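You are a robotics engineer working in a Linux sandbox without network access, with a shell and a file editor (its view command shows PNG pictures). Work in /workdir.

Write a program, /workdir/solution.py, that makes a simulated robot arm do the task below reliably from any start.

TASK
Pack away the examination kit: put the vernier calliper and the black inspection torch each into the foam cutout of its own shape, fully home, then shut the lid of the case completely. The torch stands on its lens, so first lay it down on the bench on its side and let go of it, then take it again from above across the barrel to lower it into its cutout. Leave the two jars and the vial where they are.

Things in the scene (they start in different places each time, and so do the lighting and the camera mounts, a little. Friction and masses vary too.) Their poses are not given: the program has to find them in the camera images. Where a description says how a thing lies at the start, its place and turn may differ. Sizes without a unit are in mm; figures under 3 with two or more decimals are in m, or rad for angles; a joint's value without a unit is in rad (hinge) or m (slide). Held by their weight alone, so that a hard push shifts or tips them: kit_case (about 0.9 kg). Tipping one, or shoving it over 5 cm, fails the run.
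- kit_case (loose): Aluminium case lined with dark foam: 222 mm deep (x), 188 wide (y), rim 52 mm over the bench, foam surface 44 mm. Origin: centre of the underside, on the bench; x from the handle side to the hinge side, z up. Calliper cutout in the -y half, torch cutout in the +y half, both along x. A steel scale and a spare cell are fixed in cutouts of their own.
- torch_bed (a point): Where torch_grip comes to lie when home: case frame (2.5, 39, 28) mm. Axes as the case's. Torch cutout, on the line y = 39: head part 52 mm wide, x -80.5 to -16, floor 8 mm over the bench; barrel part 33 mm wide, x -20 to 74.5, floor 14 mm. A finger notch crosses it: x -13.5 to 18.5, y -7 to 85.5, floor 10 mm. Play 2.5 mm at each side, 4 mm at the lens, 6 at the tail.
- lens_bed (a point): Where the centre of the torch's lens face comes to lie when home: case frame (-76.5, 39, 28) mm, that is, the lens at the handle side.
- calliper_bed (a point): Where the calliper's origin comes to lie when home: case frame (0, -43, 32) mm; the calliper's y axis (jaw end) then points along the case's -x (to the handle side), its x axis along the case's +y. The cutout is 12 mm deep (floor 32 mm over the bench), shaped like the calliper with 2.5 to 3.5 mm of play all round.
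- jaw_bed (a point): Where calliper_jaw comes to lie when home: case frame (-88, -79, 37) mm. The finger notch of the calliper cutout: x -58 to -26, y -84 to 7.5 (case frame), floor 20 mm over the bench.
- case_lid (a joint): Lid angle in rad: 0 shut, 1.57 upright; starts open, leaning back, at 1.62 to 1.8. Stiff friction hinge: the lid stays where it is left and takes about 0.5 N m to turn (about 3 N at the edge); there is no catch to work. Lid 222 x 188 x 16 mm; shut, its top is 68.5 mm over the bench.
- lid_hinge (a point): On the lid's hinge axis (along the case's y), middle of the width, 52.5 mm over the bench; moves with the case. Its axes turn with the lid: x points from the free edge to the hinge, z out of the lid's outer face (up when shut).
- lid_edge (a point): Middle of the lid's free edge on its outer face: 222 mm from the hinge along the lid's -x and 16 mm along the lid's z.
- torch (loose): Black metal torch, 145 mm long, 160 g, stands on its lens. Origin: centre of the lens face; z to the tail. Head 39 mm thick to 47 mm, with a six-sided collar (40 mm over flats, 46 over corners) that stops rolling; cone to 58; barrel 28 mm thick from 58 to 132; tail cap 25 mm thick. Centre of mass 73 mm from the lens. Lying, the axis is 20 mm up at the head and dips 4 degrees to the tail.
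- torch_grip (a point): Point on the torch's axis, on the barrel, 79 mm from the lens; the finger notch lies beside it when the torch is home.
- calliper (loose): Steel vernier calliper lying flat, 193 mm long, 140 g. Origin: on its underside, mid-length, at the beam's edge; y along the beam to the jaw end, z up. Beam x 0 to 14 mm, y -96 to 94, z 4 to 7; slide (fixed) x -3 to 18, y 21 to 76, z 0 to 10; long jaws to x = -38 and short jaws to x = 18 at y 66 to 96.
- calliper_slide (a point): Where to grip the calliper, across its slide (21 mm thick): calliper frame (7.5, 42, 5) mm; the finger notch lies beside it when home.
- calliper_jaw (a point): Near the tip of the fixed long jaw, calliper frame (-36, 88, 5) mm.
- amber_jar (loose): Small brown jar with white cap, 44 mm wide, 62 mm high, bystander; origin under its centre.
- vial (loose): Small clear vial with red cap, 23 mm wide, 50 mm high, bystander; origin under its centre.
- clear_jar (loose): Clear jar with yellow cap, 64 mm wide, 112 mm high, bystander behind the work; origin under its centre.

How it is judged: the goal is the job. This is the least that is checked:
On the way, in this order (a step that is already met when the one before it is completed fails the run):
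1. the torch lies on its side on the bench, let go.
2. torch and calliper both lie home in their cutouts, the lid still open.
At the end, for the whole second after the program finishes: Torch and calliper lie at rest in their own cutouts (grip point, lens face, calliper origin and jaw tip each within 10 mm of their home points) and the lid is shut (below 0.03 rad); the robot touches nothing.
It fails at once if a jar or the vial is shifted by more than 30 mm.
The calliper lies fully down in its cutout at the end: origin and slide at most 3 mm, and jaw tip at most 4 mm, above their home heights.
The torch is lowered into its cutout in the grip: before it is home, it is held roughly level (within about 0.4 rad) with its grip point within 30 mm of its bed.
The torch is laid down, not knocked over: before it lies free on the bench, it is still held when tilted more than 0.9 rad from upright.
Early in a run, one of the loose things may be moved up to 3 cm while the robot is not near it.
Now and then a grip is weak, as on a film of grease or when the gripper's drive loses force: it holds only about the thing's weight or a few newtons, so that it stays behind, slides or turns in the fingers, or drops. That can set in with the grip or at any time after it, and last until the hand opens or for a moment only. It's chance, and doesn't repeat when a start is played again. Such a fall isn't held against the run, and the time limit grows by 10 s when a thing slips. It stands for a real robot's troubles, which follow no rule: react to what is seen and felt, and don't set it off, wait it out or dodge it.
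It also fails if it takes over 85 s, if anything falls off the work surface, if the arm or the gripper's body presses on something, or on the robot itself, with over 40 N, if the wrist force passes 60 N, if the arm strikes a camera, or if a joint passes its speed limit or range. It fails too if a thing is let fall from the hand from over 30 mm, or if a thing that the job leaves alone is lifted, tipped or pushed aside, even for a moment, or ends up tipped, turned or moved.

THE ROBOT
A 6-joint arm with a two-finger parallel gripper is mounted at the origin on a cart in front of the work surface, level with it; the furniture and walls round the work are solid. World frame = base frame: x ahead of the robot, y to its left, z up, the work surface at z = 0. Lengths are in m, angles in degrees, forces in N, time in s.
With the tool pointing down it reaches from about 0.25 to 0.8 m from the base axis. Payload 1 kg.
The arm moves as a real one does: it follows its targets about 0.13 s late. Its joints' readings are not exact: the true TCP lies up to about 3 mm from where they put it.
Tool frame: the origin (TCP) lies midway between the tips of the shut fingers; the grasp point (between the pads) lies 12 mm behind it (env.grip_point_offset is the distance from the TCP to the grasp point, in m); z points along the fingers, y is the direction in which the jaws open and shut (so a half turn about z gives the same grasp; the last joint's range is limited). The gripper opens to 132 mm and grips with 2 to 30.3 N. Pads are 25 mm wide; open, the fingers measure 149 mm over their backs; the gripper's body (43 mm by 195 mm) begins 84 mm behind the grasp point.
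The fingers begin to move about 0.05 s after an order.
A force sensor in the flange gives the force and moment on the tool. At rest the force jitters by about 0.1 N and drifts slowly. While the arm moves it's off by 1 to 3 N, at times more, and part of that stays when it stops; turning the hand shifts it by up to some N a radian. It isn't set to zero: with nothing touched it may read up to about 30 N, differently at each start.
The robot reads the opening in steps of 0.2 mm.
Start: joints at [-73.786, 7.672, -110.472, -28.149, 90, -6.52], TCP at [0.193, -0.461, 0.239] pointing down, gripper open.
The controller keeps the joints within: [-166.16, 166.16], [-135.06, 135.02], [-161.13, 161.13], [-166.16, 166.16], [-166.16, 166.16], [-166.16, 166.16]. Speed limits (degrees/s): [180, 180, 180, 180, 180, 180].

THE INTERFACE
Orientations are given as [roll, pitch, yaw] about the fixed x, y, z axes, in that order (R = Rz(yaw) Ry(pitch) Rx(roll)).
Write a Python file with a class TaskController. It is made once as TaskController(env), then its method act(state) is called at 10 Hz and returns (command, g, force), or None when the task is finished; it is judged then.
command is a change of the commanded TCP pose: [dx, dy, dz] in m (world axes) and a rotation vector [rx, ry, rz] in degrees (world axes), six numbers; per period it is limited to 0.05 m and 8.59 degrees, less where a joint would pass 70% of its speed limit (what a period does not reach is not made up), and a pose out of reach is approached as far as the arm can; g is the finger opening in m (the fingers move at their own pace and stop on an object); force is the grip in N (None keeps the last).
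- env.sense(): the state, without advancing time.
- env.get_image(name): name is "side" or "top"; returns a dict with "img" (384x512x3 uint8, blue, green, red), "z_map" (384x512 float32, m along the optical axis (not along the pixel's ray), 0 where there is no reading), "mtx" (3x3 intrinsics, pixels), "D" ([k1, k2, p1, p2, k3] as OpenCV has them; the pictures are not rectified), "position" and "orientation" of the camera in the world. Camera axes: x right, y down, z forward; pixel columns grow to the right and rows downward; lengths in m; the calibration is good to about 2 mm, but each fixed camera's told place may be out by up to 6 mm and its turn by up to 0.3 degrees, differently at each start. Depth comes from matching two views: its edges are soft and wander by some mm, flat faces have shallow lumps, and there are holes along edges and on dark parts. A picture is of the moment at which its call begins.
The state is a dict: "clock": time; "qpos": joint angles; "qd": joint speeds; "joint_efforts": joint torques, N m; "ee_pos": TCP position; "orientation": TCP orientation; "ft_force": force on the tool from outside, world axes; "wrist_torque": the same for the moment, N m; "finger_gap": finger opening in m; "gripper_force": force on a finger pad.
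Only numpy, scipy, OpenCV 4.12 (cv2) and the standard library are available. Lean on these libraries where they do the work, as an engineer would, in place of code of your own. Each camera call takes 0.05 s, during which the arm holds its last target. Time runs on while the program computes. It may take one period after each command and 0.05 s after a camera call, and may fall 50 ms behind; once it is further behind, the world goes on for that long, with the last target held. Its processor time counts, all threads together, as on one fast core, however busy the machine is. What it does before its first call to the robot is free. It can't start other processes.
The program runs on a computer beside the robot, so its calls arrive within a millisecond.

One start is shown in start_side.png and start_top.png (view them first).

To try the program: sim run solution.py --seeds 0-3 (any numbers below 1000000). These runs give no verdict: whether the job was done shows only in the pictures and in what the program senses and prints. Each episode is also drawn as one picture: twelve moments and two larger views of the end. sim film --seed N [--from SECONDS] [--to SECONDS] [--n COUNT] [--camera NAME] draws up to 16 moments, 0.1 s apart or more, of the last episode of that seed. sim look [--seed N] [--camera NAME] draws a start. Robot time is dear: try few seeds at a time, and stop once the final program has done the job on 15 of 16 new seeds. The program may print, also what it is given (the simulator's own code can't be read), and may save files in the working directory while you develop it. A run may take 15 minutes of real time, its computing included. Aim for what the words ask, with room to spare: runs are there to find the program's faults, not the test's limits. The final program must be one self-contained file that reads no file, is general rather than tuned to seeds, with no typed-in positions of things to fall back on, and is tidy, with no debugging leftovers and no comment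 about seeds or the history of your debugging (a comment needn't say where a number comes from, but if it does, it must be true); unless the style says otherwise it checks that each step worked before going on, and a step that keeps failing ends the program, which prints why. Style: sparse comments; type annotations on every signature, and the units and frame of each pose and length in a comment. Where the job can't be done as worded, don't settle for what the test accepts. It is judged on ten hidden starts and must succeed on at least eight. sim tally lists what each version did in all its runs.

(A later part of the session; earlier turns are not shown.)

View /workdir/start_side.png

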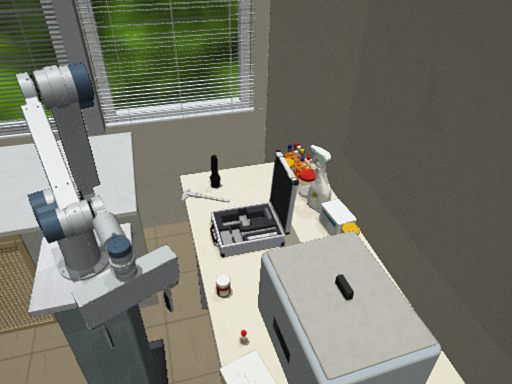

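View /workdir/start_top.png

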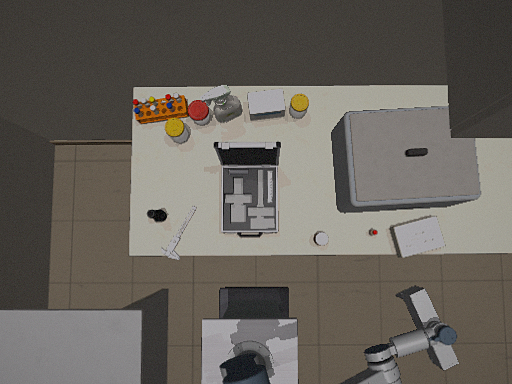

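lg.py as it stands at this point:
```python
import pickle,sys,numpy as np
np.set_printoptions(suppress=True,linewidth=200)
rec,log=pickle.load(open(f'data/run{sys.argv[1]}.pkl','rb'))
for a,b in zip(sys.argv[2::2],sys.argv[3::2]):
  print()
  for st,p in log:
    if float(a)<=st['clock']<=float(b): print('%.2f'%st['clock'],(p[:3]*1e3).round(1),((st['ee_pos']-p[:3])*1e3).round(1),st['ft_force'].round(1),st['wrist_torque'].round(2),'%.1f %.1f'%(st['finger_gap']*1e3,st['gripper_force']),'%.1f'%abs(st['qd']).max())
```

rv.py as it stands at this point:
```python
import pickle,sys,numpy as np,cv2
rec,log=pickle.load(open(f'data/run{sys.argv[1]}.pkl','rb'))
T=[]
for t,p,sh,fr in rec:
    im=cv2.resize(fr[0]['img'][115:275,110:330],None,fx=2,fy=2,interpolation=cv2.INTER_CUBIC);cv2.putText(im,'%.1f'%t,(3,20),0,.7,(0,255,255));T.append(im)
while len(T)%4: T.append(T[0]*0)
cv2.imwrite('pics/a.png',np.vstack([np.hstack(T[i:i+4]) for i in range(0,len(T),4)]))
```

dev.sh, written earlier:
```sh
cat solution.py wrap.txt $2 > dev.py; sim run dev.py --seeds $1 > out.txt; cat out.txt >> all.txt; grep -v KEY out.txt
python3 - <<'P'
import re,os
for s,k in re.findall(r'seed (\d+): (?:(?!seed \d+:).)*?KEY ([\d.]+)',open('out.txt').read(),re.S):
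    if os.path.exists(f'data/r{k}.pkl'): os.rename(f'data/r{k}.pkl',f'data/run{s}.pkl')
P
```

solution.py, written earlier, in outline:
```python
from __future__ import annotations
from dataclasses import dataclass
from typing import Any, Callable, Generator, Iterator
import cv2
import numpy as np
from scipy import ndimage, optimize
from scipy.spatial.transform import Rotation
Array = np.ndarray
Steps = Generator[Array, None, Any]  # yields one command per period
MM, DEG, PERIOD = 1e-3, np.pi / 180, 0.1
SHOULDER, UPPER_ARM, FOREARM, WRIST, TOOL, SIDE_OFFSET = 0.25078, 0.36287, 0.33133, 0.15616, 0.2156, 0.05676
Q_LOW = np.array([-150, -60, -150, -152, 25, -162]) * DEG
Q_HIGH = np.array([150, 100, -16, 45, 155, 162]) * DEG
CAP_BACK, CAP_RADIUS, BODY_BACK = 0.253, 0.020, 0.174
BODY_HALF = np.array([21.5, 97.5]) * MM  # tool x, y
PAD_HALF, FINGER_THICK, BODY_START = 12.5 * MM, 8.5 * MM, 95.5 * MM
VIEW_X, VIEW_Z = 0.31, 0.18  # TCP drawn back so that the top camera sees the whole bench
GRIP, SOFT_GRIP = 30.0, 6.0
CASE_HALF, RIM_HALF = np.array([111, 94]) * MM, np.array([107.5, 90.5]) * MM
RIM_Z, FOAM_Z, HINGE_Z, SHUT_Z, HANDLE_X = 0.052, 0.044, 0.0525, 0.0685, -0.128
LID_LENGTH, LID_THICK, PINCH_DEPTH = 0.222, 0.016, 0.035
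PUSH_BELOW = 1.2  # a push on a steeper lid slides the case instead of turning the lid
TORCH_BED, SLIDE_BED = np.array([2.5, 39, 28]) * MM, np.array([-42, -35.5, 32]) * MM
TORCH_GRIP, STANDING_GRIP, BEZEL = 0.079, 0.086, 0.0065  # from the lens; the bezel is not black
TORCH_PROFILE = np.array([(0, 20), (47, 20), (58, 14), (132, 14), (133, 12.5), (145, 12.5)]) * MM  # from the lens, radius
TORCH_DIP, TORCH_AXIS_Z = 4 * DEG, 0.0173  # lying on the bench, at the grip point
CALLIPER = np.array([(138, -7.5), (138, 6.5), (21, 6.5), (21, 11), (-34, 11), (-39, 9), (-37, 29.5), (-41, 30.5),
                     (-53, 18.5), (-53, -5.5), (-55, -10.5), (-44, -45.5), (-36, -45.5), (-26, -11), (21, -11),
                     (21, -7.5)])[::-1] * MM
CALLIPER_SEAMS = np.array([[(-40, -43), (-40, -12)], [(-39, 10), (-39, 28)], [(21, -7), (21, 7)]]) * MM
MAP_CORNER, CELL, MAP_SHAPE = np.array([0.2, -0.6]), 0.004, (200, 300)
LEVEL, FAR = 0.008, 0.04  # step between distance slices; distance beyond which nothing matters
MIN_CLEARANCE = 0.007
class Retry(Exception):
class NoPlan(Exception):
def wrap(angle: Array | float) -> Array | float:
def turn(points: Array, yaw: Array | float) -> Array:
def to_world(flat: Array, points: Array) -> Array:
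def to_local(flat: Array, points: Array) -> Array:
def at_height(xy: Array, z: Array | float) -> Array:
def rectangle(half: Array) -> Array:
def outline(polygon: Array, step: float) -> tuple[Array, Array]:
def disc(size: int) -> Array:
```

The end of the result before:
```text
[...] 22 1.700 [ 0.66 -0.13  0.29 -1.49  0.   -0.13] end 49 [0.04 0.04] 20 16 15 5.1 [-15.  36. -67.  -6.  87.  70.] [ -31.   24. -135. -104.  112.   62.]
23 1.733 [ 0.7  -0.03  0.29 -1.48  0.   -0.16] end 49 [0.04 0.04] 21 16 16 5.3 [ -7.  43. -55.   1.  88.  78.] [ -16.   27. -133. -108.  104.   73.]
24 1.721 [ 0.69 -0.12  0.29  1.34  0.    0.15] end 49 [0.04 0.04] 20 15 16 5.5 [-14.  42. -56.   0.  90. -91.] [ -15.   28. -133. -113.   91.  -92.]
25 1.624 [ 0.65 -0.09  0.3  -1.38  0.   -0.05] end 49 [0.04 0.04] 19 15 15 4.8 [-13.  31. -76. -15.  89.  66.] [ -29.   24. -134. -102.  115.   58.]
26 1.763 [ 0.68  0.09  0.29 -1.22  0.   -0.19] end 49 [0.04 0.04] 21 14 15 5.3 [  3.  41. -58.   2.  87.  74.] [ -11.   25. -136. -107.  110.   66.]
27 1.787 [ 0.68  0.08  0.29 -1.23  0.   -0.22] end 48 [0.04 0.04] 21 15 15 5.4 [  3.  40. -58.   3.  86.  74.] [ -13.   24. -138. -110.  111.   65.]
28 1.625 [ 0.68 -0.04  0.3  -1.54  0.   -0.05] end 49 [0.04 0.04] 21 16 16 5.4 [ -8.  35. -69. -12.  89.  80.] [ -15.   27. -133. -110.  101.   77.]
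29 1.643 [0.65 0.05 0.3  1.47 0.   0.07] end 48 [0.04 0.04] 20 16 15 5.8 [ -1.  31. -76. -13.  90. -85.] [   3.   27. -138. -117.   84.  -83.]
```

```bash
cd /workdir; wc solution.py; grep -c "def " solution.py; grep -o "def [a-z_]*" solution.py | sort | uniq -d; bash dev.sh 4 | grep -v "hand cap\|trim"
```

```text
 1270  7849 66461 solution.py
113
def __init__
def contrast
seed 4: ran (60.26 s, 2.51 s of it while the program computed)
  peaks (forces smoothed over 0.04 s; joint_speed as a share of its limit): {'wrist_N': 15.51, 'joint_speed': 0.55}
  printed:
      2.4 s: case [ 0.5324 -0.0083 -0.1165] lid 1.73 torch (array([0.6235, 0.2712, 0.    ]), True, False, array([ 55.5, 249.2])) cal (array([0.4186, 0.2758, 5.4634]), 0.0)
      3.2 s: lay [0.625 0.277 0.08  1.309 0.785 0.   ] [ 0.608  0.257  0.011  1.571 -0.855  0.   ]
      5.0 s: moved? 51 19 33
      5.0 s: the torch has been moved
      7.4 s: case [ 0.5324 -0.0083 -0.117 ] lid 1.73 torch (array([0.6145, 0.2861, 0.    ]), True, False, array([ 44.7, 263. ])) cal (array([0.4185, 0.2758, 5.4636]), 0.0)
      8.1 s: lay [0.616 0.292 0.08  1.309 0.785 0.   ] [ 0.608  0.257  0.011  1.571 -0.855  0.   ]
      9.8 s: moved? 46 0 0
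     11.3 s: grasp 27.2 29.8
     12.1 s: foot 82 43
     15.0 s: touch z 16.1 cmd 13.4 [-1.38 -0.04  3.04 -0.48  0.21 -0.29]
     18.5 s: case [ 0.5324 -0.0083 -0.1168] lid 1.73 torch (array([0.596 , 0.2528, 1.5427]), False, False, array([ 30.2, 227.8])) cal (array([0.4186, 0.2758, 5.4637]), 0.0)
     19.2 s: grip [ 0.596  0.253  0.009  1.543 -0.07   0.   ] [ 0.53939414  0.03014911  0.06       -0.11676974  0.          0.        ]
     22.5 s: grasp 27.2 30.0
     27.6 s: touch z 19.8 cmd 18.7 [-3.32 -0.23  4.08  0.03  0.46  0.01]
     27.7 s: insert 0 short -0.2
     30.2 s: case [ 0.5319 -0.0083 -0.1113] lid 1.73 torch (array([ 0.5364,  0.0307, -0.0914]), False, True, array([-2.3,  0.2])) cal (array([0.4186, 0.2758, 5.4639]), 0.0)
     30.9 s: grip [ 0.419  0.276  0.001 -0.819  0.     0.   ] [ 0.48622341 -0.03888876  0.06       -0.11131929  0.          0.        ]
     34.3 s: touch z 1.0 cmd 0.0 [-7.28 -4.04 10.06 -0.6   1.19  0.06]
     34.8 s: grasp 21.7 30.1
     39.6 s: touch z 33.1 cmd 30.7 [-1.55  0.08  7.11  0.02  0.33 -0.01]
     39.7 s: insert 0 short 0.0
       on case 0.042 [-1.1  0.5] 0.34 bench 0.0
     42.0 s: case [ 0.5318 -0.0082 -0.1115] lid 1.73 torch (array([ 0.5362,  0.0308, -0.0951]), False, True, array([-2.5,  0.2])) cal (array([ 0.4861, -0.0388, -0.1115]), np.float64(0.032))
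     45.9 s: pinch 16.0 to 49
     51.4 s: lid 0.862 False moved [-5.   3.9]
     57.2 s: touch z 69.4 cmd 67.0 [-3.93  0.08 10.57  0.    0.63 -0.  ]
     58.9 s: lid 0.002 True moved [0. 0.]
     58.9 s: the kit is packed and the lid is shut
seed 4 drawn, picture: /workdir/pics/film_43_4.png
1 run
```

```bash
cd /workdir; python3 lg.py 4 45.3 49.5 53 57.4; python3 rv.py 4; sim film --seed 4 --from 44.5 --to 57.5 --n 12
```

View /workdir/pics/a.png

```text

45.31 [678.7 -24.7 236. ] [-0.1 -0.1 -0.5] [-0.7  0.9 -2.1] [ 0.04 -0.07 -0.01] 49.9 0.0 2.9
45.41 [678.7 -24.7 236. ] [ 0.1 -0.2 -0.2] [-0.7  1.  -1.9] [ 0.04 -0.07 -0.01] 49.9 0.0 0.8
45.51 [678.7 -24.7 236. ] [ 0.1 -0.2  0.1] [-0.4  1.2 -2.1] [ 0.04 -0.08 -0.  ] 49.9 0.0 0.3
45.61 [678.7 -24.7 236. ] [ 0.1 -0.2  0.1] [-0.8  1.1 -1.7] [ 0.05 -0.07 -0.01] 44.7 0.0 0.1
45.71 [678.7 -24.7 236. ] [ 0.2 -0.2  0.1] [ 2.1  1.4 -2.3] [ 0.03 -0.57 -0.02] 23.9 1.3 3.4
45.81 [678.7 -24.7 236. ] [ 0.3 -0.2  0.1] [ 0.6  0.7 -3.1] [-0.09 -0.77 -0.01] 16.0 29.9 0.2
45.91 [672.3 -23.9 237.1] [ 6.7 -0.9 -1. ] [ 1.1  0.4 -3.2] [-0.1  -0.78 -0.  ] 16.0 29.9 0.0
46.01 [665.8 -23.2 237.9] [13.  -1.6 -1.7] [ 2.4  0.8 -5.7] [-0.   -0.72 -0.02] 16.0 29.7 20.8
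46.11 [659.4 -22.5 238.5] [15.4 -1.8 -2. ] [ 2.2  0.5 -2.7] [ 0.   -0.35  0.  ] 16.0 29.8 39.7
46.21 [652.9 -21.8 239. ] [15.2 -1.7 -1.5] [ 0.9  1.4 -2.4] [ 0.09 -0.2   0.01] 16.0 29.8 42.7
46.31 [646.4 -21.  239.2] [15.  -1.7 -1. ] [ 1.4  0.2 -2.7] [ 0.03 -0.27  0.03] 16.0 29.8 41.2
46.41 [639.9 -20.3 239.2] [15.  -1.6 -0.3] [ 1.   0.  -3.6] [ 0.04 -0.19  0.04] 16.0 29.8 40.2
46.51 [633.5 -19.6 239. ] [15.  -1.6  0.3] [ 1.1  0.9 -2.4] [ 0.   -0.12  0.06] 16.0 29.8 40.2
46.61 [627.  -18.9 238.6] [15.  -1.5  0.8] [ 0.5  0.2 -1.9] [ 0.01 -0.05  0.07] 16.0 29.8 40.0
46.71 [620.5 -18.1 237.9] [14.9 -1.5  1.4] [ 0.7  0.8 -1.9] [0.01 0.   0.09] 16.0 29.8 40.0
46.81 [614.1 -17.4 237. ] [14.9 -1.4  1.9] [ 1.1  0.4 -1.8] [ 0.05 -0.01  0.07] 16.0 29.9 40.4
46.91 [607.7 -16.7 235.9] [14.8 -1.3  2.5] [ 0.2  0.4 -2.1] [0.03 0.09 0.07] 15.8 29.9 40.4
47.01 [601.3 -16.  234.6] [14.7 -1.2  3.1] [ 0.9 -1.  -1.5] [0.01 0.16 0.05] 15.8 29.9 40.8
47.11 [595.  -15.3 233.1] [14.7 -1.1  3.6] [-0.6 -0.5 -1. ] [-0.01  0.2   0.03] 15.8 29.9 41.3
47.21 [588.8 -14.6 231.3] [14.5 -0.9  4.2] [-0.4 -1.  -0.4] [-0.01  0.22  0.02] 15.8 29.9 41.9
47.31 [582.6 -13.9 229.3] [14.4 -0.8  4.8] [-1.7 -0.6 -0.2] [-0.02  0.34  0.01] 15.8 29.9 42.5
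47.41 [576.5 -13.2 227.1] [14.3 -0.6  5.3] [-1.  -1.  -0.4] [-0.04  0.31 -0.02] 15.8 29.9 43.2
47.51 [570.4 -12.5 224.7] [14.1 -0.5  5.9] [-1.7 -1.6 -0.5] [-0.05  0.42 -0.05] 15.8 29.9 44.1
47.61 [564.5 -11.9 222.1] [14.  -0.3  6.4] [-0.9 -0.7 -0.2] [-0.04  0.4  -0.06] 15.8 30.0 45.4
47.71 [558.6 -11.2 219.3] [13.8 -0.1  6.9] [-0.6 -1.2 -1.7] [-0.02  0.45 -0.09] 15.8 30.0 45.5
47.81 [552.9 -10.6 216. ] [12.9  0.5  8. ] [ 1.1  1.9 -5.3] [0.3  0.79 0.02] 15.8 30.0 45.6
47.91 [547.2  -9.9 212.6] [12.   0.7  8.9] [-0.7  1.5 -4.8] [ 0.23  1.07 -0.02] 15.8 30.1 49.0
48.01 [541.7  -9.3 209.1] [11.9  0.7  9.6] [-1.9 -0.1 -3.6] [ 0.17  1.23 -0.07] 15.8 30.1 50.7
48.11 [536.3  -8.7 205.5] [11.8  0.9 10.2] [-3.5  0.7 -2.6] [ 0.17  1.41 -0.08] 15.8 30.2 51.9
48.21 [531.   -8.1 201.7] [11.7  1.1 10.7] [-3.6  0.3 -1.3] [ 0.18  1.43 -0.09] 15.8 30.2 53.2
48.31 [525.9  -7.5 197.6] [11.5  1.3 11.2] [-3.2 -0.4 -2.6] [ 0.2   1.44 -0.1 ] 15.8 30.2 54.5
48.41 [525.9  -7.5 197.6] [6.3 2.  7.5] [-3.2  0.7 -2.3] [ 0.21  1.45 -0.12] 15.8 30.2 55.7
48.51 [525.9  -7.5 197.6] [1.7 2.8 3.7] [-4.2  0.8  2. ] [ 0.22  0.76 -0.11] 15.8 30.0 32.3
48.61 [525.9  -7.5 197.6] [0.2 2.9 2.6] [-4.7  1.1  1.5] [ 0.26  0.95 -0.08] 15.8 30.1 7.5
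48.71 [525.9  -7.5 197.6] [0.3 2.4 2.7] [-2.6  1.3 -1. ] [0.07 0.43 0.01] 21.0 0.0 3.6
48.81 [525.9  -7.5 197.6] [0.3 1.3 2.2] [-2.3  1.8 -0.1] [0.08 0.42 0.01] 39.9 0.0 1.2
48.91 [525.9  -7.5 197.6] [0.3 0.5 1.5] [-2.1  1.9 -0.1] [0.07 0.42 0.01] 44.5 0.0 0.9
49.01 [519.   -6.8 205.5] [ 7.1 -0.6 -7. ] [-2.1  1.1  0.2] [0.06 0.42 0.01] 44.9 0.0 0.4
49.11 [511.2  -5.9 214.6] [ 14.1  -1.6 -16.5] [-1.7  2.1 -1. ] [0.08 0.42 0.02] 44.9 0.0 4.7
49.21 [502.   -4.9 225.1] [ 17.8  -2.1 -24. ] [-2.3  1.6 -0.5] [0.07 0.43 0.  ] 45.1 0.0 21.1
49.31 [495.2  -4.1 233. ] [ 17.5  -2.1 -22.8] [-2.7  0.9 -1.1] [ 0.07  0.43 -0.  ] 45.1 0.0 27.7
49.41 [491.3  -3.7 237.6] [ 13.2  -1.6 -17.1] [-2.4  0.7  0.3] [0.08 0.43 0.01] 45.1 0.0 28.2

53.06 [553.9  -6.6 239.1] [-1.7 -3.5 12.2] [-3.8 -1.6 -1.9] [-0.05  0.08  0.  ] 0.4 0.0 16.8
53.16 [553.9  -6.6 233.5] [-1.5 -3.1  9.9] [-3.1 -1.4 -2.3] [-0.03  0.07 -0.  ] 0.4 0.0 8.0
53.26 [553.9  -6.6 227.9] [-0.3 -2.1 13.2] [-3.7 -1.5 -0.9] [-0.03  0.08 -0.  ] 0.4 0.0 7.6
53.36 [553.9  -6.6 222.7] [ 0.4 -1.2 14.2] [-3.4 -3.  -0.8] [-0.07  0.08  0.01] 0.4 0.0 8.7
53.46 [553.9  -6.6 219.9] [-0.  -0.6 10.3] [-2.9 -1.8 -0.9] [-0.05  0.08  0.  ] 0.4 0.0 9.1
53.56 [553.9  -6.6 219.1] [-0.3 -0.2  5.2] [-4.2 -2.  -1.4] [-0.05  0.09 -0.  ] 0.4 0.0 6.9
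53.66 [553.9  -6.6 219.1] [-0.3 -0.1  1.7] [-2.8 -1.3 -2.1] [-0.04  0.08  0.  ] 0.4 0.0 3.9
53.76 [553.9  -6.6 219.1] [-0.2 -0.1  0.4] [-3.5 -1.6 -2. ] [-0.03  0.08 -0.01] 0.4 0.0 1.4
53.86 [546.6  -5.8 214.6] [ 7.4 -0.8  4.8] [-3.4 -1.2 -1.6] [-0.03  0.09 -0.01] 0.4 0.0 0.4
53.96 [539.4  -5.1 209.8] [14.1 -1.5  8.8] [-2.6 -1.5 -1.3] [-0.04  0.04  0.  ] 0.4 0.0 6.9
54.06 [532.5  -4.3 204.6] [15.5 -1.6  7.8] [-2.9 -1.9 -2.2] [-0.04  0.07 -0.  ] 0.4 0.0 17.4
54.16 [525.8  -3.6 199.1] [14.8 -1.4  8.7] [-1.1 -1.8 -1.7] [-0.08 -0.31 -0.  ] 0.4 0.7 17.5
54.26 [519.3  -3.  193.3] [14.9 -1.4 11.4] [-0.6 -2.3 -1.4] [-0.13 -0.31  0.01] 0.4 0.7 16.9
54.36 [513.1  -2.3 187.2] [14.4 -1.3 12.7] [-1.5 -2.1 -2.1] [-0.13 -0.29  0.01] 0.4 0.7 17.1
54.46 [507.2  -1.7 180.9] [13.7 -1.1 13.4] [-1.6 -2.1 -1. ] [-0.13 -0.26  0.  ] 0.4 0.7 16.8
54.56 [501.6  -1.1 174.3] [13.  -1.  14.1] [-1.3 -2.4 -1.5] [-0.17 -0.23  0.01] 0.4 0.6 16.0
54.66 [496.3  -0.6 167.4] [12.4 -0.9 14.8] [-1.9 -1.4 -1.1] [-0.14 -0.22 -0.  ] 0.4 0.6 15.6
54.76 [491.3  -0.  160.3] [11.7 -0.7 15.3] [-2.2 -1.9 -1.5] [-0.17 -0.2   0.  ] 0.4 0.6 15.0
54.86 [486.6   0.4 153. ] [11.  -0.6 16.2] [-2.2 -1.9 -1.3] [-0.09 -0.2   0.  ] 0.4 0.5 15.4
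54.96 [482.3   0.9 145.5] [10.6 -0.4 18.1] [-1.8 -1.8 -1.4] [-0.09 -0.19  0.  ] 0.4 0.5 16.0
55.06 [478.3   1.3 137.8] [10.2 -0.4 19.6] [-1.3 -1.6 -1.3] [-0.11 -0.14 -0.  ] 0.4 0.5 16.3
55.16 [474.7   1.7 130. ] [ 9.  -0.2 18.9] [-2.9 -2.2 -0.2] [-0.16  0.12  0.  ] 0.4 0.6 16.8
55.26 [471.4   2.  121.9] [ 7.9 -0.  18.3] [-3.6 -3.2 -0.4] [-0.19  0.16  0.01] 0.4 0.5 17.4
55.36 [468.4   2.3 113.7] [ 7.1  0.1 18.4] [-4.2 -2.7 -0.4] [-0.24  0.11  0.02] 0.4 0.5 17.8
55.46 [465.9   2.6 105.5] [ 6.3  0.2 18.8] [-3.7 -3.3 -0.6] [-0.23  0.05  0.01] 0.4 0.5 18.1
55.56 [463.7   2.8  97. ] [ 5.6  0.3 19.2] [-2.8 -2.5 -0.8] [-0.22 -0.    0.01] 0.4 0.5 18.4
55.66 [461.9   3.   88.6] [ 4.8  0.4 19.4] [-3.  -2.1 -1.3] [-0.19 -0.03  0.  ] 0.4 0.4 18.6
55.76 [460.4   3.2  80. ] [ 3.9  0.5 19.7] [-2.1 -1.4 -1.1] [-0.17 -0.05  0.01] 0.4 0.4 18.7
55.86 [460.4   3.2  80. ] [ 2.   0.8 11.2] [-3.1 -1.8 -1.3] [-0.14 -0.04  0.  ] 0.4 0.4 18.6
55.96 [460.4   3.2  80. ] [0.1 1.  3.2] [-3.1 -2.6 -1. ] [-0.07 -0.04  0.  ] 0.4 0.4 9.2
56.06 [460.4   3.2  78.8] [-0.7  1.   1.3] [-3.3 -1.  -1.2] [ 0.09  0.14 -0.  ] 0.4 0.4 2.6
56.16 [460.4   3.2  77.6] [-0.2  0.6  2.4] [-3.1 -1.6 -1.4] [-0.04  0.07 -0.  ] 0.4 0.0 2.3
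56.26 [460.4   3.2  76.5] [0.2 0.3 3.1] [-3.4 -1.3 -0.9] [ 0.03  0.23 -0.01] 0.4 0.4 2.3
56.36 [460.4   3.2  75.3] [0.1 0.2 3. ] [-3.2 -0.6 -1. ] [ 0.1   0.13 -0.01] 0.4 0.4 2.5
56.46 [460.4   3.2  74.1] [-0.   0.2  2.8] [-3.  -0.9 -1. ] [ 0.1   0.16 -0.  ] 0.4 0.4 2.3
56.56 [460.4   3.2  72.9] [-0.1  0.1  2.6] [-3.9 -1.4 -0.5] [ 0.05  0.2  -0.  ] 0.4 0.4 2.5
56.66 [460.4   3.2  71.7] [-0.1  0.1  2.6] [-3.9 -1.7 -1. ] [ 0.02  0.22 -0.  ] 0.4 0.4 2.3
56.76 [460.4   3.2  70.6] [-0.1  0.   2.6] [-3.7 -2.  -1.4] [-0.01  0.23  0.  ] 0.4 0.4 2.4
56.86 [460.4   3.2  69.4] [-0.1  0.   2.6] [-4.  -1.9 -1. ] [-0.02  0.24 -0.01] 0.4 0.4 2.4
56.96 [460.4   3.2  68.2] [-0.1  0.   2.6] [-4.1 -1.4 -1.1] [-0.02  0.24 -0.01] 0.4 0.4 2.4
57.06 [460.4   3.2  67. ] [-0.1  0.   2.6] [-4.3 -1.6 -0.5] [-0.03  0.27 -0.01] 0.4 0.5 2.4
57.16 [460.4   3.2  69.4] [ 0.8 -0.1  0. ] [-7.6 -1.3  9.6] [ 0.02  0.85 -0.  ] 0.4 5.3 3.3
57.26 [460.4   3.2  80.6] [  1.3  -0.2 -11.2] [-7.6 -1.4 11.6] [ 0.01  0.93 -0.01] 0.4 6.5 0.0
57.36 [460.4   3.2  91.8] [  0.5  -0.1 -22.3] [-0.9 -2.7  0.7] [-0.15 -0.44  0.01] 0.4 1.3 13.9
picture: /workdir/pics/part_2_4.png
```

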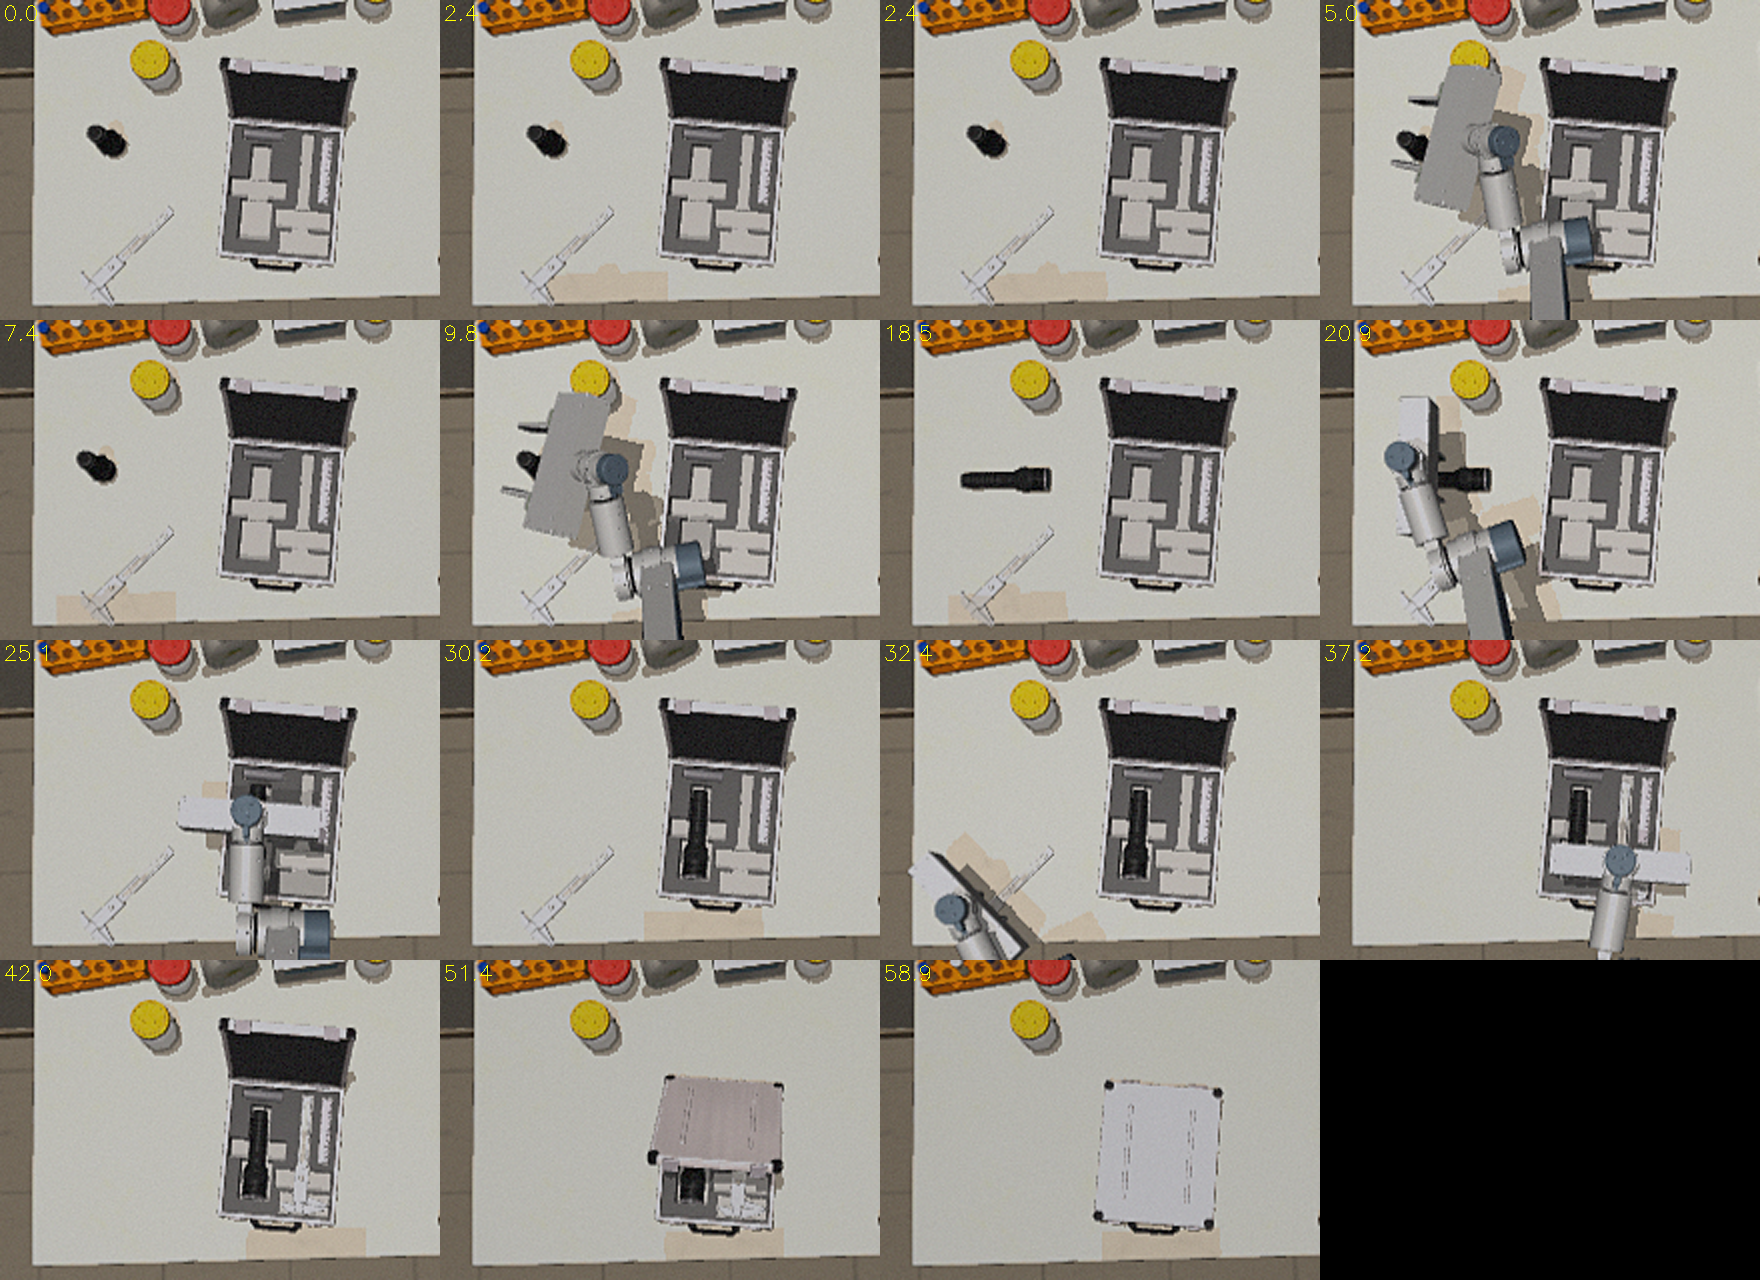

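```bash
cd /workdir; cat > ends.py <<'E'
import pickle,sys
from solution import *
T=[]
for k in sys.argv[1:]:
    rec,log=pickle.load(open(f'data/run{k}.pkl','rb'))
    c=Scene(View(rec[0][3],rec[-1][2])).case
    U=np.dstack(np.meshgrid(np.arange(.125,-.125,-.0011),np.arange(.15,-.15,-.0011)))[...,::-1]
    row=[View(r[3],r[2]) for r in (rec[-3],rec[-1])]
    im=np.hstack([v.sample(v.image,to_world(c,U),.045) for v in row]).astype(np.uint8);cv2.putText(im,k,(3,20),0,.7,(0,0,255),2);T.append(im)
while len(T)%4: T.append(T[0]*0)
cv2.imwrite('pics/a.png',np.vstack([np.hstack(T[i:i+4]) for i in range(0,len(T),4)]))
E
bash dev.sh 6,10,14,15,20,24 | grep -v "hand cap\|trim\|  lay \| s: lay\|s: grip \[" | cut -c1-230; python3 ends.py 6 10 14 15 20 24
```

View /workdir/pics/a.png

```text
seed 6: ran (58.59 s, 2.64 s of it while the program computed)
  peaks (forces smoothed over 0.04 s; joint_speed as a share of its limit): {'wrist_N': 13.65, 'joint_speed': 0.57}
  printed:
      2.4 s: case [0.5335 0.0199 0.2181] lid 1.79 torch (array([0.4147, 0.2158, 0.    ]), True, False, array([-76.1, 177.9])) cal (array([ 0.5576,  0.222 , -0.0066]), 0.0)
      4.7 s: moved? 144 69 15
      4.7 s: the torch has been moved
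      6.6 s: case [0.5334 0.02   0.2184] lid 1.79 torch (array([0.3972, 0.2062, 0.    ]), True, False, array([-95.1, 172.3])) cal (array([ 0.5575,  0.2221, -0.0087]), 0.0)
      8.9 s: moved? 156 0 0
     10.4 s: grasp 27.2 30.0
     11.2 s: foot 76 53
     14.9 s: touch z 10.8 cmd 7.4 [-0.39 -0.89 11.09 -0.16  1.71  0.24]
     17.5 s: case [0.5336 0.02   0.2189] lid 1.79 torch (array([0.5041, 0.3333, 0.0161]), False, False, array([ 36.8, 273.2])) cal (array([ 0.5575,  0.222 , -0.0077]), 0.0)
     21.0 s: grasp 27.2 30.0
     25.4 s: touch z 19.9 cmd 18.6 [-3.3  -0.15  5.57  0.01  0.61 -0.  ]
     25.5 s: insert 0 short -0.2
     28.0 s: case [0.5338 0.0199 0.2186] lid 1.80 torch (array([0.5263, 0.0582, 0.2154]), False, True, array([-1.6,  0. ])) cal (array([ 0.5576,  0.2219, -0.0079]), 0.0)
     32.0 s: touch z 1.0 cmd 0.0 [-5.69 -1.91  6.85 -0.36  1.05 -0.02]
     32.5 s: grasp 21.7 30.3
     37.4 s: touch z 33.0 cmd 30.7 [-1.81 -0.11  6.61 -0.02  0.31 -0.01]
     37.5 s: insert 0 short -0.0
       on case 0.013 [ 4.7 -0.7] 0.61 bench 0.0
     39.8 s: case [0.5338 0.0199 0.2184] lid 1.79 torch (array([0.5264, 0.0583, 0.2167]), False, True, array([-1.4,  0.1])) cal (array([ 0.5005, -0.0238,  0.2184]), np.float64(0.032))
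     43.9 s: pinch 16.0 to 49
     49.6 s: lid 0.948 False moved [-25.1  -6.1]
     55.6 s: touch z 69.4 cmd 67.0 [-3.08 -0.49  9.27 -0.01  0.53  0.03]
     57.2 s: lid -0.014 True moved [0. 0.]
     57.2 s: the kit is packed and the lid is shut
seed 10: ran (55.34 s, 1.79 s of it while the program computed)
  peaks (forces smoothed over 0.04 s; joint_speed as a share of its limit): {'wrist_N': 15.57, 'joint_speed': 0.57}
  printed:
      2.3 s: case [ 0.5237 -0.1563 -0.0461] lid 1.71 torch (array([0.5395, 0.2414, 0.    ]), True, False, array([ -5.1, 359. ])) cal (array([0.491 , 0.1486, 6.1067]), 0.0)
      4.4 s: moved? 111 0 0
      6.0 s: grasp 27.4 29.9
      6.7 s: foot 56 29
     10.5 s: touch z 10.2 cmd 7.4 [-0.34  0.83  8.72 -0.24  1.3  -0.15]
     13.1 s: case [ 0.5238 -0.1563 -0.0448] lid 1.71 torch (array([0.5281, 0.0495, 0.2715]), False, False, array([ -7.4, 166.7])) cal (array([0.4769, 0.1586, 6.1101]), 0.0)
     16.6 s: grasp 27.2 30.0
     20.9 s: touch z 19.8 cmd 18.5 [-1.84  1.29  5.87  0.28  0.5   0.03]
     21.0 s: insert 0 short -0.1
     23.5 s: case [ 0.524  -0.1563 -0.0446] lid 1.71 torch (array([ 0.5262, -0.1143, -0.0436]), False, True, array([-2.2,  3. ])) cal (array([0.4771, 0.1587, 6.1079]), 0.0)
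     27.5 s: touch z 0.9 cmd 0.0 [-7.57 -1.84 10.64 -0.36  1.44 -0.02]
     28.0 s: grasp 21.7 30.7
     32.9 s: touch z 33.0 cmd 30.6 [-1.54  0.52  7.5   0.08  0.3  -0.02]
     33.0 s: insert 0 short 0.0
       on case 0.105 [2.1 3. ] 0.34 bench 0.0
     35.2 s: case [ 0.5241 -0.1563 -0.0449] lid 1.71 torch (array([ 0.5263, -0.1143, -0.0417]), False, True, array([-2.2,  3.1])) cal (array([ 0.4805, -0.1899, -0.0449]), np.float64(0.032))
     39.3 s: pinch 16.0 to 50
     44.8 s: lid 0.876 False moved [-2.8 -2. ]
     52.2 s: touch z 69.4 cmd 67.0 [-2.33  1.07  8.85  0.23  0.51  0.04]
     53.9 s: lid 0.001 True moved [0. 0.]
     53.9 s: the kit is packed and the lid is shut
seed 14: ran (38.88 s, 1.72 s of it while the program computed)
  peaks (forces smoothed over 0.04 s; joint_speed as a share of its limit): {'wrist_N': 13.7, 'joint_speed': 0.55}
  printed:
      2.5 s: case [ 0.5827 -0.0236  0.6267] lid 1.73 torch (array([0.5582, 0.298 , 0.    ]), True, False, array([166.2, 235.8])) cal (array([0.4815, 0.2594, 5.6639]), 0.0)
      4.8 s: moved? 44 0 0
      6.4 s: grasp 27.2 29.9
      7.1 s: foot 150 49
     10.5 s: touch z 12.9 cmd 9.4 [-2.1   0.46  4.63 -0.82  0.07 -0.39]
     13.6 s: case [ 0.5827 -0.0236  0.6271] lid 1.73 torch (array([0.6278, 0.2545, 1.818 ]), False, False, array([197.1, 159.7])) cal (array([0.4666, 0.2645, 5.6641]), 0.0)
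     17.4 s: grasp 27.2 30.0
     22.1 s: touch z 19.7 cmd 17.5 [-3.27  0.63  8.7   0.12  0.59 -0.05]
     22.2 s: insert 0 short -0.4
     24.7 s: case [ 0.5834 -0.0237  0.6278] lid 1.74 torch (array([0.5601, 0.0098, 0.6269]), False, True, array([-1.7,  1.8])) cal (array([0.4668, 0.2643, 5.6649]), 0.0)
     28.8 s: touch z 1.0 cmd 0.0 [-6.39 -3.27  7.89 -0.43  1.11  0.08]
     29.3 s: grasp 21.7 30.1
     34.4 s: touch z 33.1 cmd 30.7 [-0.13  0.17  5.97 -0.02  0.24 -0.03]
     34.5 s: insert 0 short 0.1
       on case 0.116 [-0.6  1.7] 0.53 bench 0.0
     36.9 s: case [ 0.5835 -0.0237  0.6275] lid 1.73 torch (array([ 0.6286, -0.306 ,  0.095 ]), False, False, array([-131.7, -294. ])) cal (array([ 0.5703, -0.0771,  0.6275]), np.float64(0.032))
     37.6 s: giving up: no room for the hand
seed 15: ran (63.92 s, 5.32 s of it while the program computed)
  peaks (forces smoothed over 0.04 s; joint_speed as a share of its limit): {'wrist_N': 15.69, 'joint_speed': 0.56}
  printed:
      2.6 s: case [0.5084 0.0778 0.2511] lid 1.72 torch (array([0.5228, 0.2685, 0.    ]), True, False, array([ 58.8, 142.2])) cal (array([0.4154, 0.2749, 0.9025]), 0.0)
      4.9 s: moved? 183 0 0
      6.5 s: grasp 27.2 29.9
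      7.2 s: foot 80 50
     11.0 s: touch z 14.2 cmd 11.4 [ 0.56  0.11  4.59  0.21  0.66 -0.02]
     13.6 s: case [0.5084 0.0777 0.251 ] lid 1.72 torch (array([ 0.5253, -0.1253, -0.2258]), False, False, array([ -36.6, -239.8])) cal (array([0.4154, 0.2748, 0.9025]), 0.0)
     17.2 s: grasp 27.2 30.0
     21.7 s: touch z 19.8 cmd 18.6 [-3.64 -0.54  5.57 -0.08  0.61  0.02]
     21.8 s: insert 0 short -0.2
     24.2 s: case [0.5087 0.0777 0.2502] lid 1.72 torch (array([0.4995, 0.1175, 0.2651]), False, True, array([-1.6,  1.8])) cal (array([0.4155, 0.2749, 0.9019]), 0.0)
     28.1 s: touch z 1.0 cmd 0.0 [-6.86 -3.05 10.37 -0.69  1.21 -0.19]
     28.6 s: grasp 21.7 30.8
     33.3 s: touch z 32.9 cmd 30.6 [-1.05  0.31  5.91  0.01  0.19  0.  ]
     33.4 s: insert 0 short -0.0
       on case 0.089 [-143.5  133.4] -101.61 bench 0.0
     35.6 s: case [0.5087 0.0777 0.2498] lid 1.72 torch (array([0.4996, 0.1176, 0.2681]), False, True, array([-1.6,  1.9])) cal (array([0.3048, 0.1267, 4.7596]), 0.044)
     41.9 s: grasp 0.4 0.0
     42.4 s: the fingers closed to 0 mm
       on case 0.073 [-125.6  192.3] -104.31 bench 0.004597353283315897
     44.9 s: case [0.5087 0.0777 0.2506] lid 1.72 torch (array([0.4995, 0.1176, 0.2682]), False, True, array([-1.5,  1.9])) cal (array([0.3075, 0.188 , 4.7132]), 0.044)
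     51.6 s: grasp 0.4 0.0
     52.1 s: the fingers closed to 0 mm
       on case 0.044 [-138.7  155.9] 71.78 bench 0.02799125388264656
     54.4 s: case [0.5086 0.0777 0.251 ] lid 1.72 torch (array([0.4995, 0.1174, 0.2646]), False, True, array([-1.5,  1.8])) cal None
     55.4 s: the calliper is not to be seen
       on case 0.037 [-136.3  163.4] 72.01 bench 0.02815426141023636
     56.8 s: case [0.5088 0.0777 0.2507] lid 1.72 torch (array([0.4995, 0.1175, 0.2671]), False, True, array([-1.7,  1.9])) cal None
     57.8 s: the calliper is not to be seen
       on case 0.038 [-138.2  156. ] 72.57 bench 0.025461357086896896
     59.2 s: case [0.5088 0.0777 0.25  ] lid 1.72 torch (array([0.4995, 0.1175, 0.2659]), False, True, array([-1.7,  1.8])) cal None
     60.2 s: the calliper is not to be seen
       on case 0.041 [-141.2  148.3] 71.95 bench 0.027856774628162384
     61.6 s: case [0.5087 0.0778 0.2501] lid 1.72 torch (array([0.4996, 0.1176, 0.2708]), False, True, array([-1.5,  1.8])) cal None
     62.6 s: the calliper is not to be seen
     62.6 s: giving up: too many failed tries
seed 20: ran (54.4 s, 2.15 s of it while the program computed)
  peaks (forces smoothed over 0.04 s; joint_speed as a share of its limit): {'wrist_N': 14.64, 'joint_speed': 0.56}
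  printed:
      2.2 s: case [ 0.5599 -0.0089  0.3254] lid 1.69 torch (array([0.4105, 0.1731, 0.    ]), True, False, array([-85.9, 181.1])) cal (array([0.5675, 0.2189, 0.9799]), 0.0)
      4.7 s: moved? 154 0 0
      6.2 s: grasp 27.2 30.0
      7.0 s: foot 89 51
     10.5 s: touch z 10.2 cmd 7.4 [-3.13  0.62 10.11 -1.36  0.83 -0.51]
     13.4 s: case [ 0.541  -0.0181  0.325 ] lid 1.70 torch (array([0.4615, 0.2548, 1.3136]), False, False, array([  9.3, 244.9])) cal (array([0.5677, 0.219 , 0.9811]), 0.0)
     17.3 s: grasp 27.2 30.0
     21.7 s: touch z 19.7 cmd 18.5 [-4.5  -0.48  7.12  0.04  0.81  0.01]
     21.8 s: insert 0 short -0.2
     24.3 s: case [ 0.5398 -0.018   0.3325] lid 1.69 torch (array([0.5259, 0.02  , 0.3359]), False, True, array([-3.3,  1.4])) cal (array([0.5676, 0.219 , 0.9805]), 0.0)
     28.4 s: touch z 1.1 cmd 0.0 [-5.46 -2.15  7.92 -0.43  1.04 -0.12]
     28.9 s: grasp 21.7 30.0
     33.8 s: touch z 33.1 cmd 30.8 [-1.7  -0.73  7.44  0.08  0.38 -0.01]
     33.9 s: insert 0 short -0.0
       on case 0.159 [-1.2  0.5] 0.12 bench 0.0
     36.1 s: case [ 0.5398 -0.018   0.3326] lid 1.70 torch (array([0.5265, 0.0202, 0.3333]), False, True, array([-2.6,  1.4])) cal (array([ 0.5117, -0.0652,  0.3326]), np.float64(0.032))
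     40.1 s: pinch 16.0 to 49
     45.5 s: lid 0.853 False moved [-0.7 -1.2]
     51.3 s: touch z 69.4 cmd 67.0 [-4.43  0.52 10.58  0.09  0.81  0.03]
     53.0 s: lid -0.002 True moved [0. 0.]
     53.0 s: the kit is packed and the lid is shut
seed 24: ran (37.51 s, 2.76 s of it while the program computed)
  peaks (forces smoothed over 0.04 s; joint_speed as a share of its limit): {'wrist_N': 14.79, 'joint_speed': 0.56}
  printed:
      2.6 s: case [ 0.5478 -0.089  -0.2299] lid 1.72 torch None cal (array([0.4201, 0.2612, 5.7873]), 0.0)
      6.4 s: touch z 0.9 cmd 0.0 [-6.86 -4.48  9.89 -0.51  1.14  0.12]
      6.9 s: grasp 21.7 30.3
     11.9 s: touch z 33.0 cmd 30.6 [-0.35  0.39  6.76  0.06  0.33 -0.02]
     12.0 s: insert 0 short 0.0
       on case 0.01 [-2.2  0.9] 0.21 bench 0.0
     14.3 s: case [ 0.5478 -0.0891 -0.229 ] lid 1.72 torch (array([0.6591, 0.2843, 0.    ]), True, False, array([ 21.2, 349.9])) cal (array([ 0.4988, -0.1142, -0.229 ]), np.float64(0.032))
     17.0 s: moved? 213 0 0
     18.5 s: grasp 27.2 29.7
     19.3 s: foot 111 49
     22.4 s: touch z 13.3 cmd 9.4 [-6.19 -1.71 10.46  1.2   1.16  0.89]
       on case 0.011 [-2.5  0.9] 0.3 bench 0.0
     25.3 s: case [ 0.5479 -0.0891 -0.2293] lid 1.72 torch None cal (array([ 0.4989, -0.1141, -0.2293]), np.float64(0.032))
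     26.0 s: the torch is not to be seen
       on case 0.011 [-2.6  0.8] 0.26 bench 0.0
     27.4 s: case [ 0.5479 -0.089  -0.2284] lid 1.72 torch None cal (array([ 0.4989, -0.1141, -0.2284]), np.float64(0.032))
     28.1 s: the torch is not to be seen
       on case 0.01 [-2.5  0.8] 0.35 bench 0.0
     29.5 s: case [ 0.5479 -0.0891 -0.2293] lid 1.72 torch None cal (array([ 0.4989, -0.1141, -0.2293]), np.float64(0.032))
     30.1 s: the torch is not to be seen
       on case 0.011 [-2.7  0.7] 0.33 bench 0.0
     31.5 s: case [ 0.5479 -0.089  -0.2303] lid 1.72 torch None cal (array([ 0.4989, -0.114 , -0.2303]), np.float64(0.032))
     32.1 s: the torch is not to be seen
       on case 0.011 [-2.4  0.8] 0.31 bench 0.0
     33.5 s: case [ 0.5479 -0.0891 -0.2293] lid 1.72 torch None cal (array([ 0.4989, -0.1141, -0.2293]), np.float64(0.032))
     34.2 s: the torch is not to be seen
       on case 0.011 [-2.5  0.7] 0.31 bench 0.0
     35.6 s: case [ 0.5479 -0.0891 -0.2296] lid 1.72 torch None cal (array([ 0.4989, -0.1141, -0.2296]), np.float64(0.032))
     36.2 s: the torch is not to be seen
     36.2 s: giving up: too many failed tries
seed 6 drawn, picture: /workdir/pics/film_49_6.png
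seed 10 drawn, picture: /workdir/pics/film_49_10.png
seed 14 drawn, picture: /workdir/pics/film_49_14.png
seed 15 drawn, picture: /workdir/pics/film_49_15.png
seed 20 drawn, picture: /workdir/pics/film_49_20.png
seed 24 drawn, picture: /workdir/pics/film_49_24.png
6 run
```

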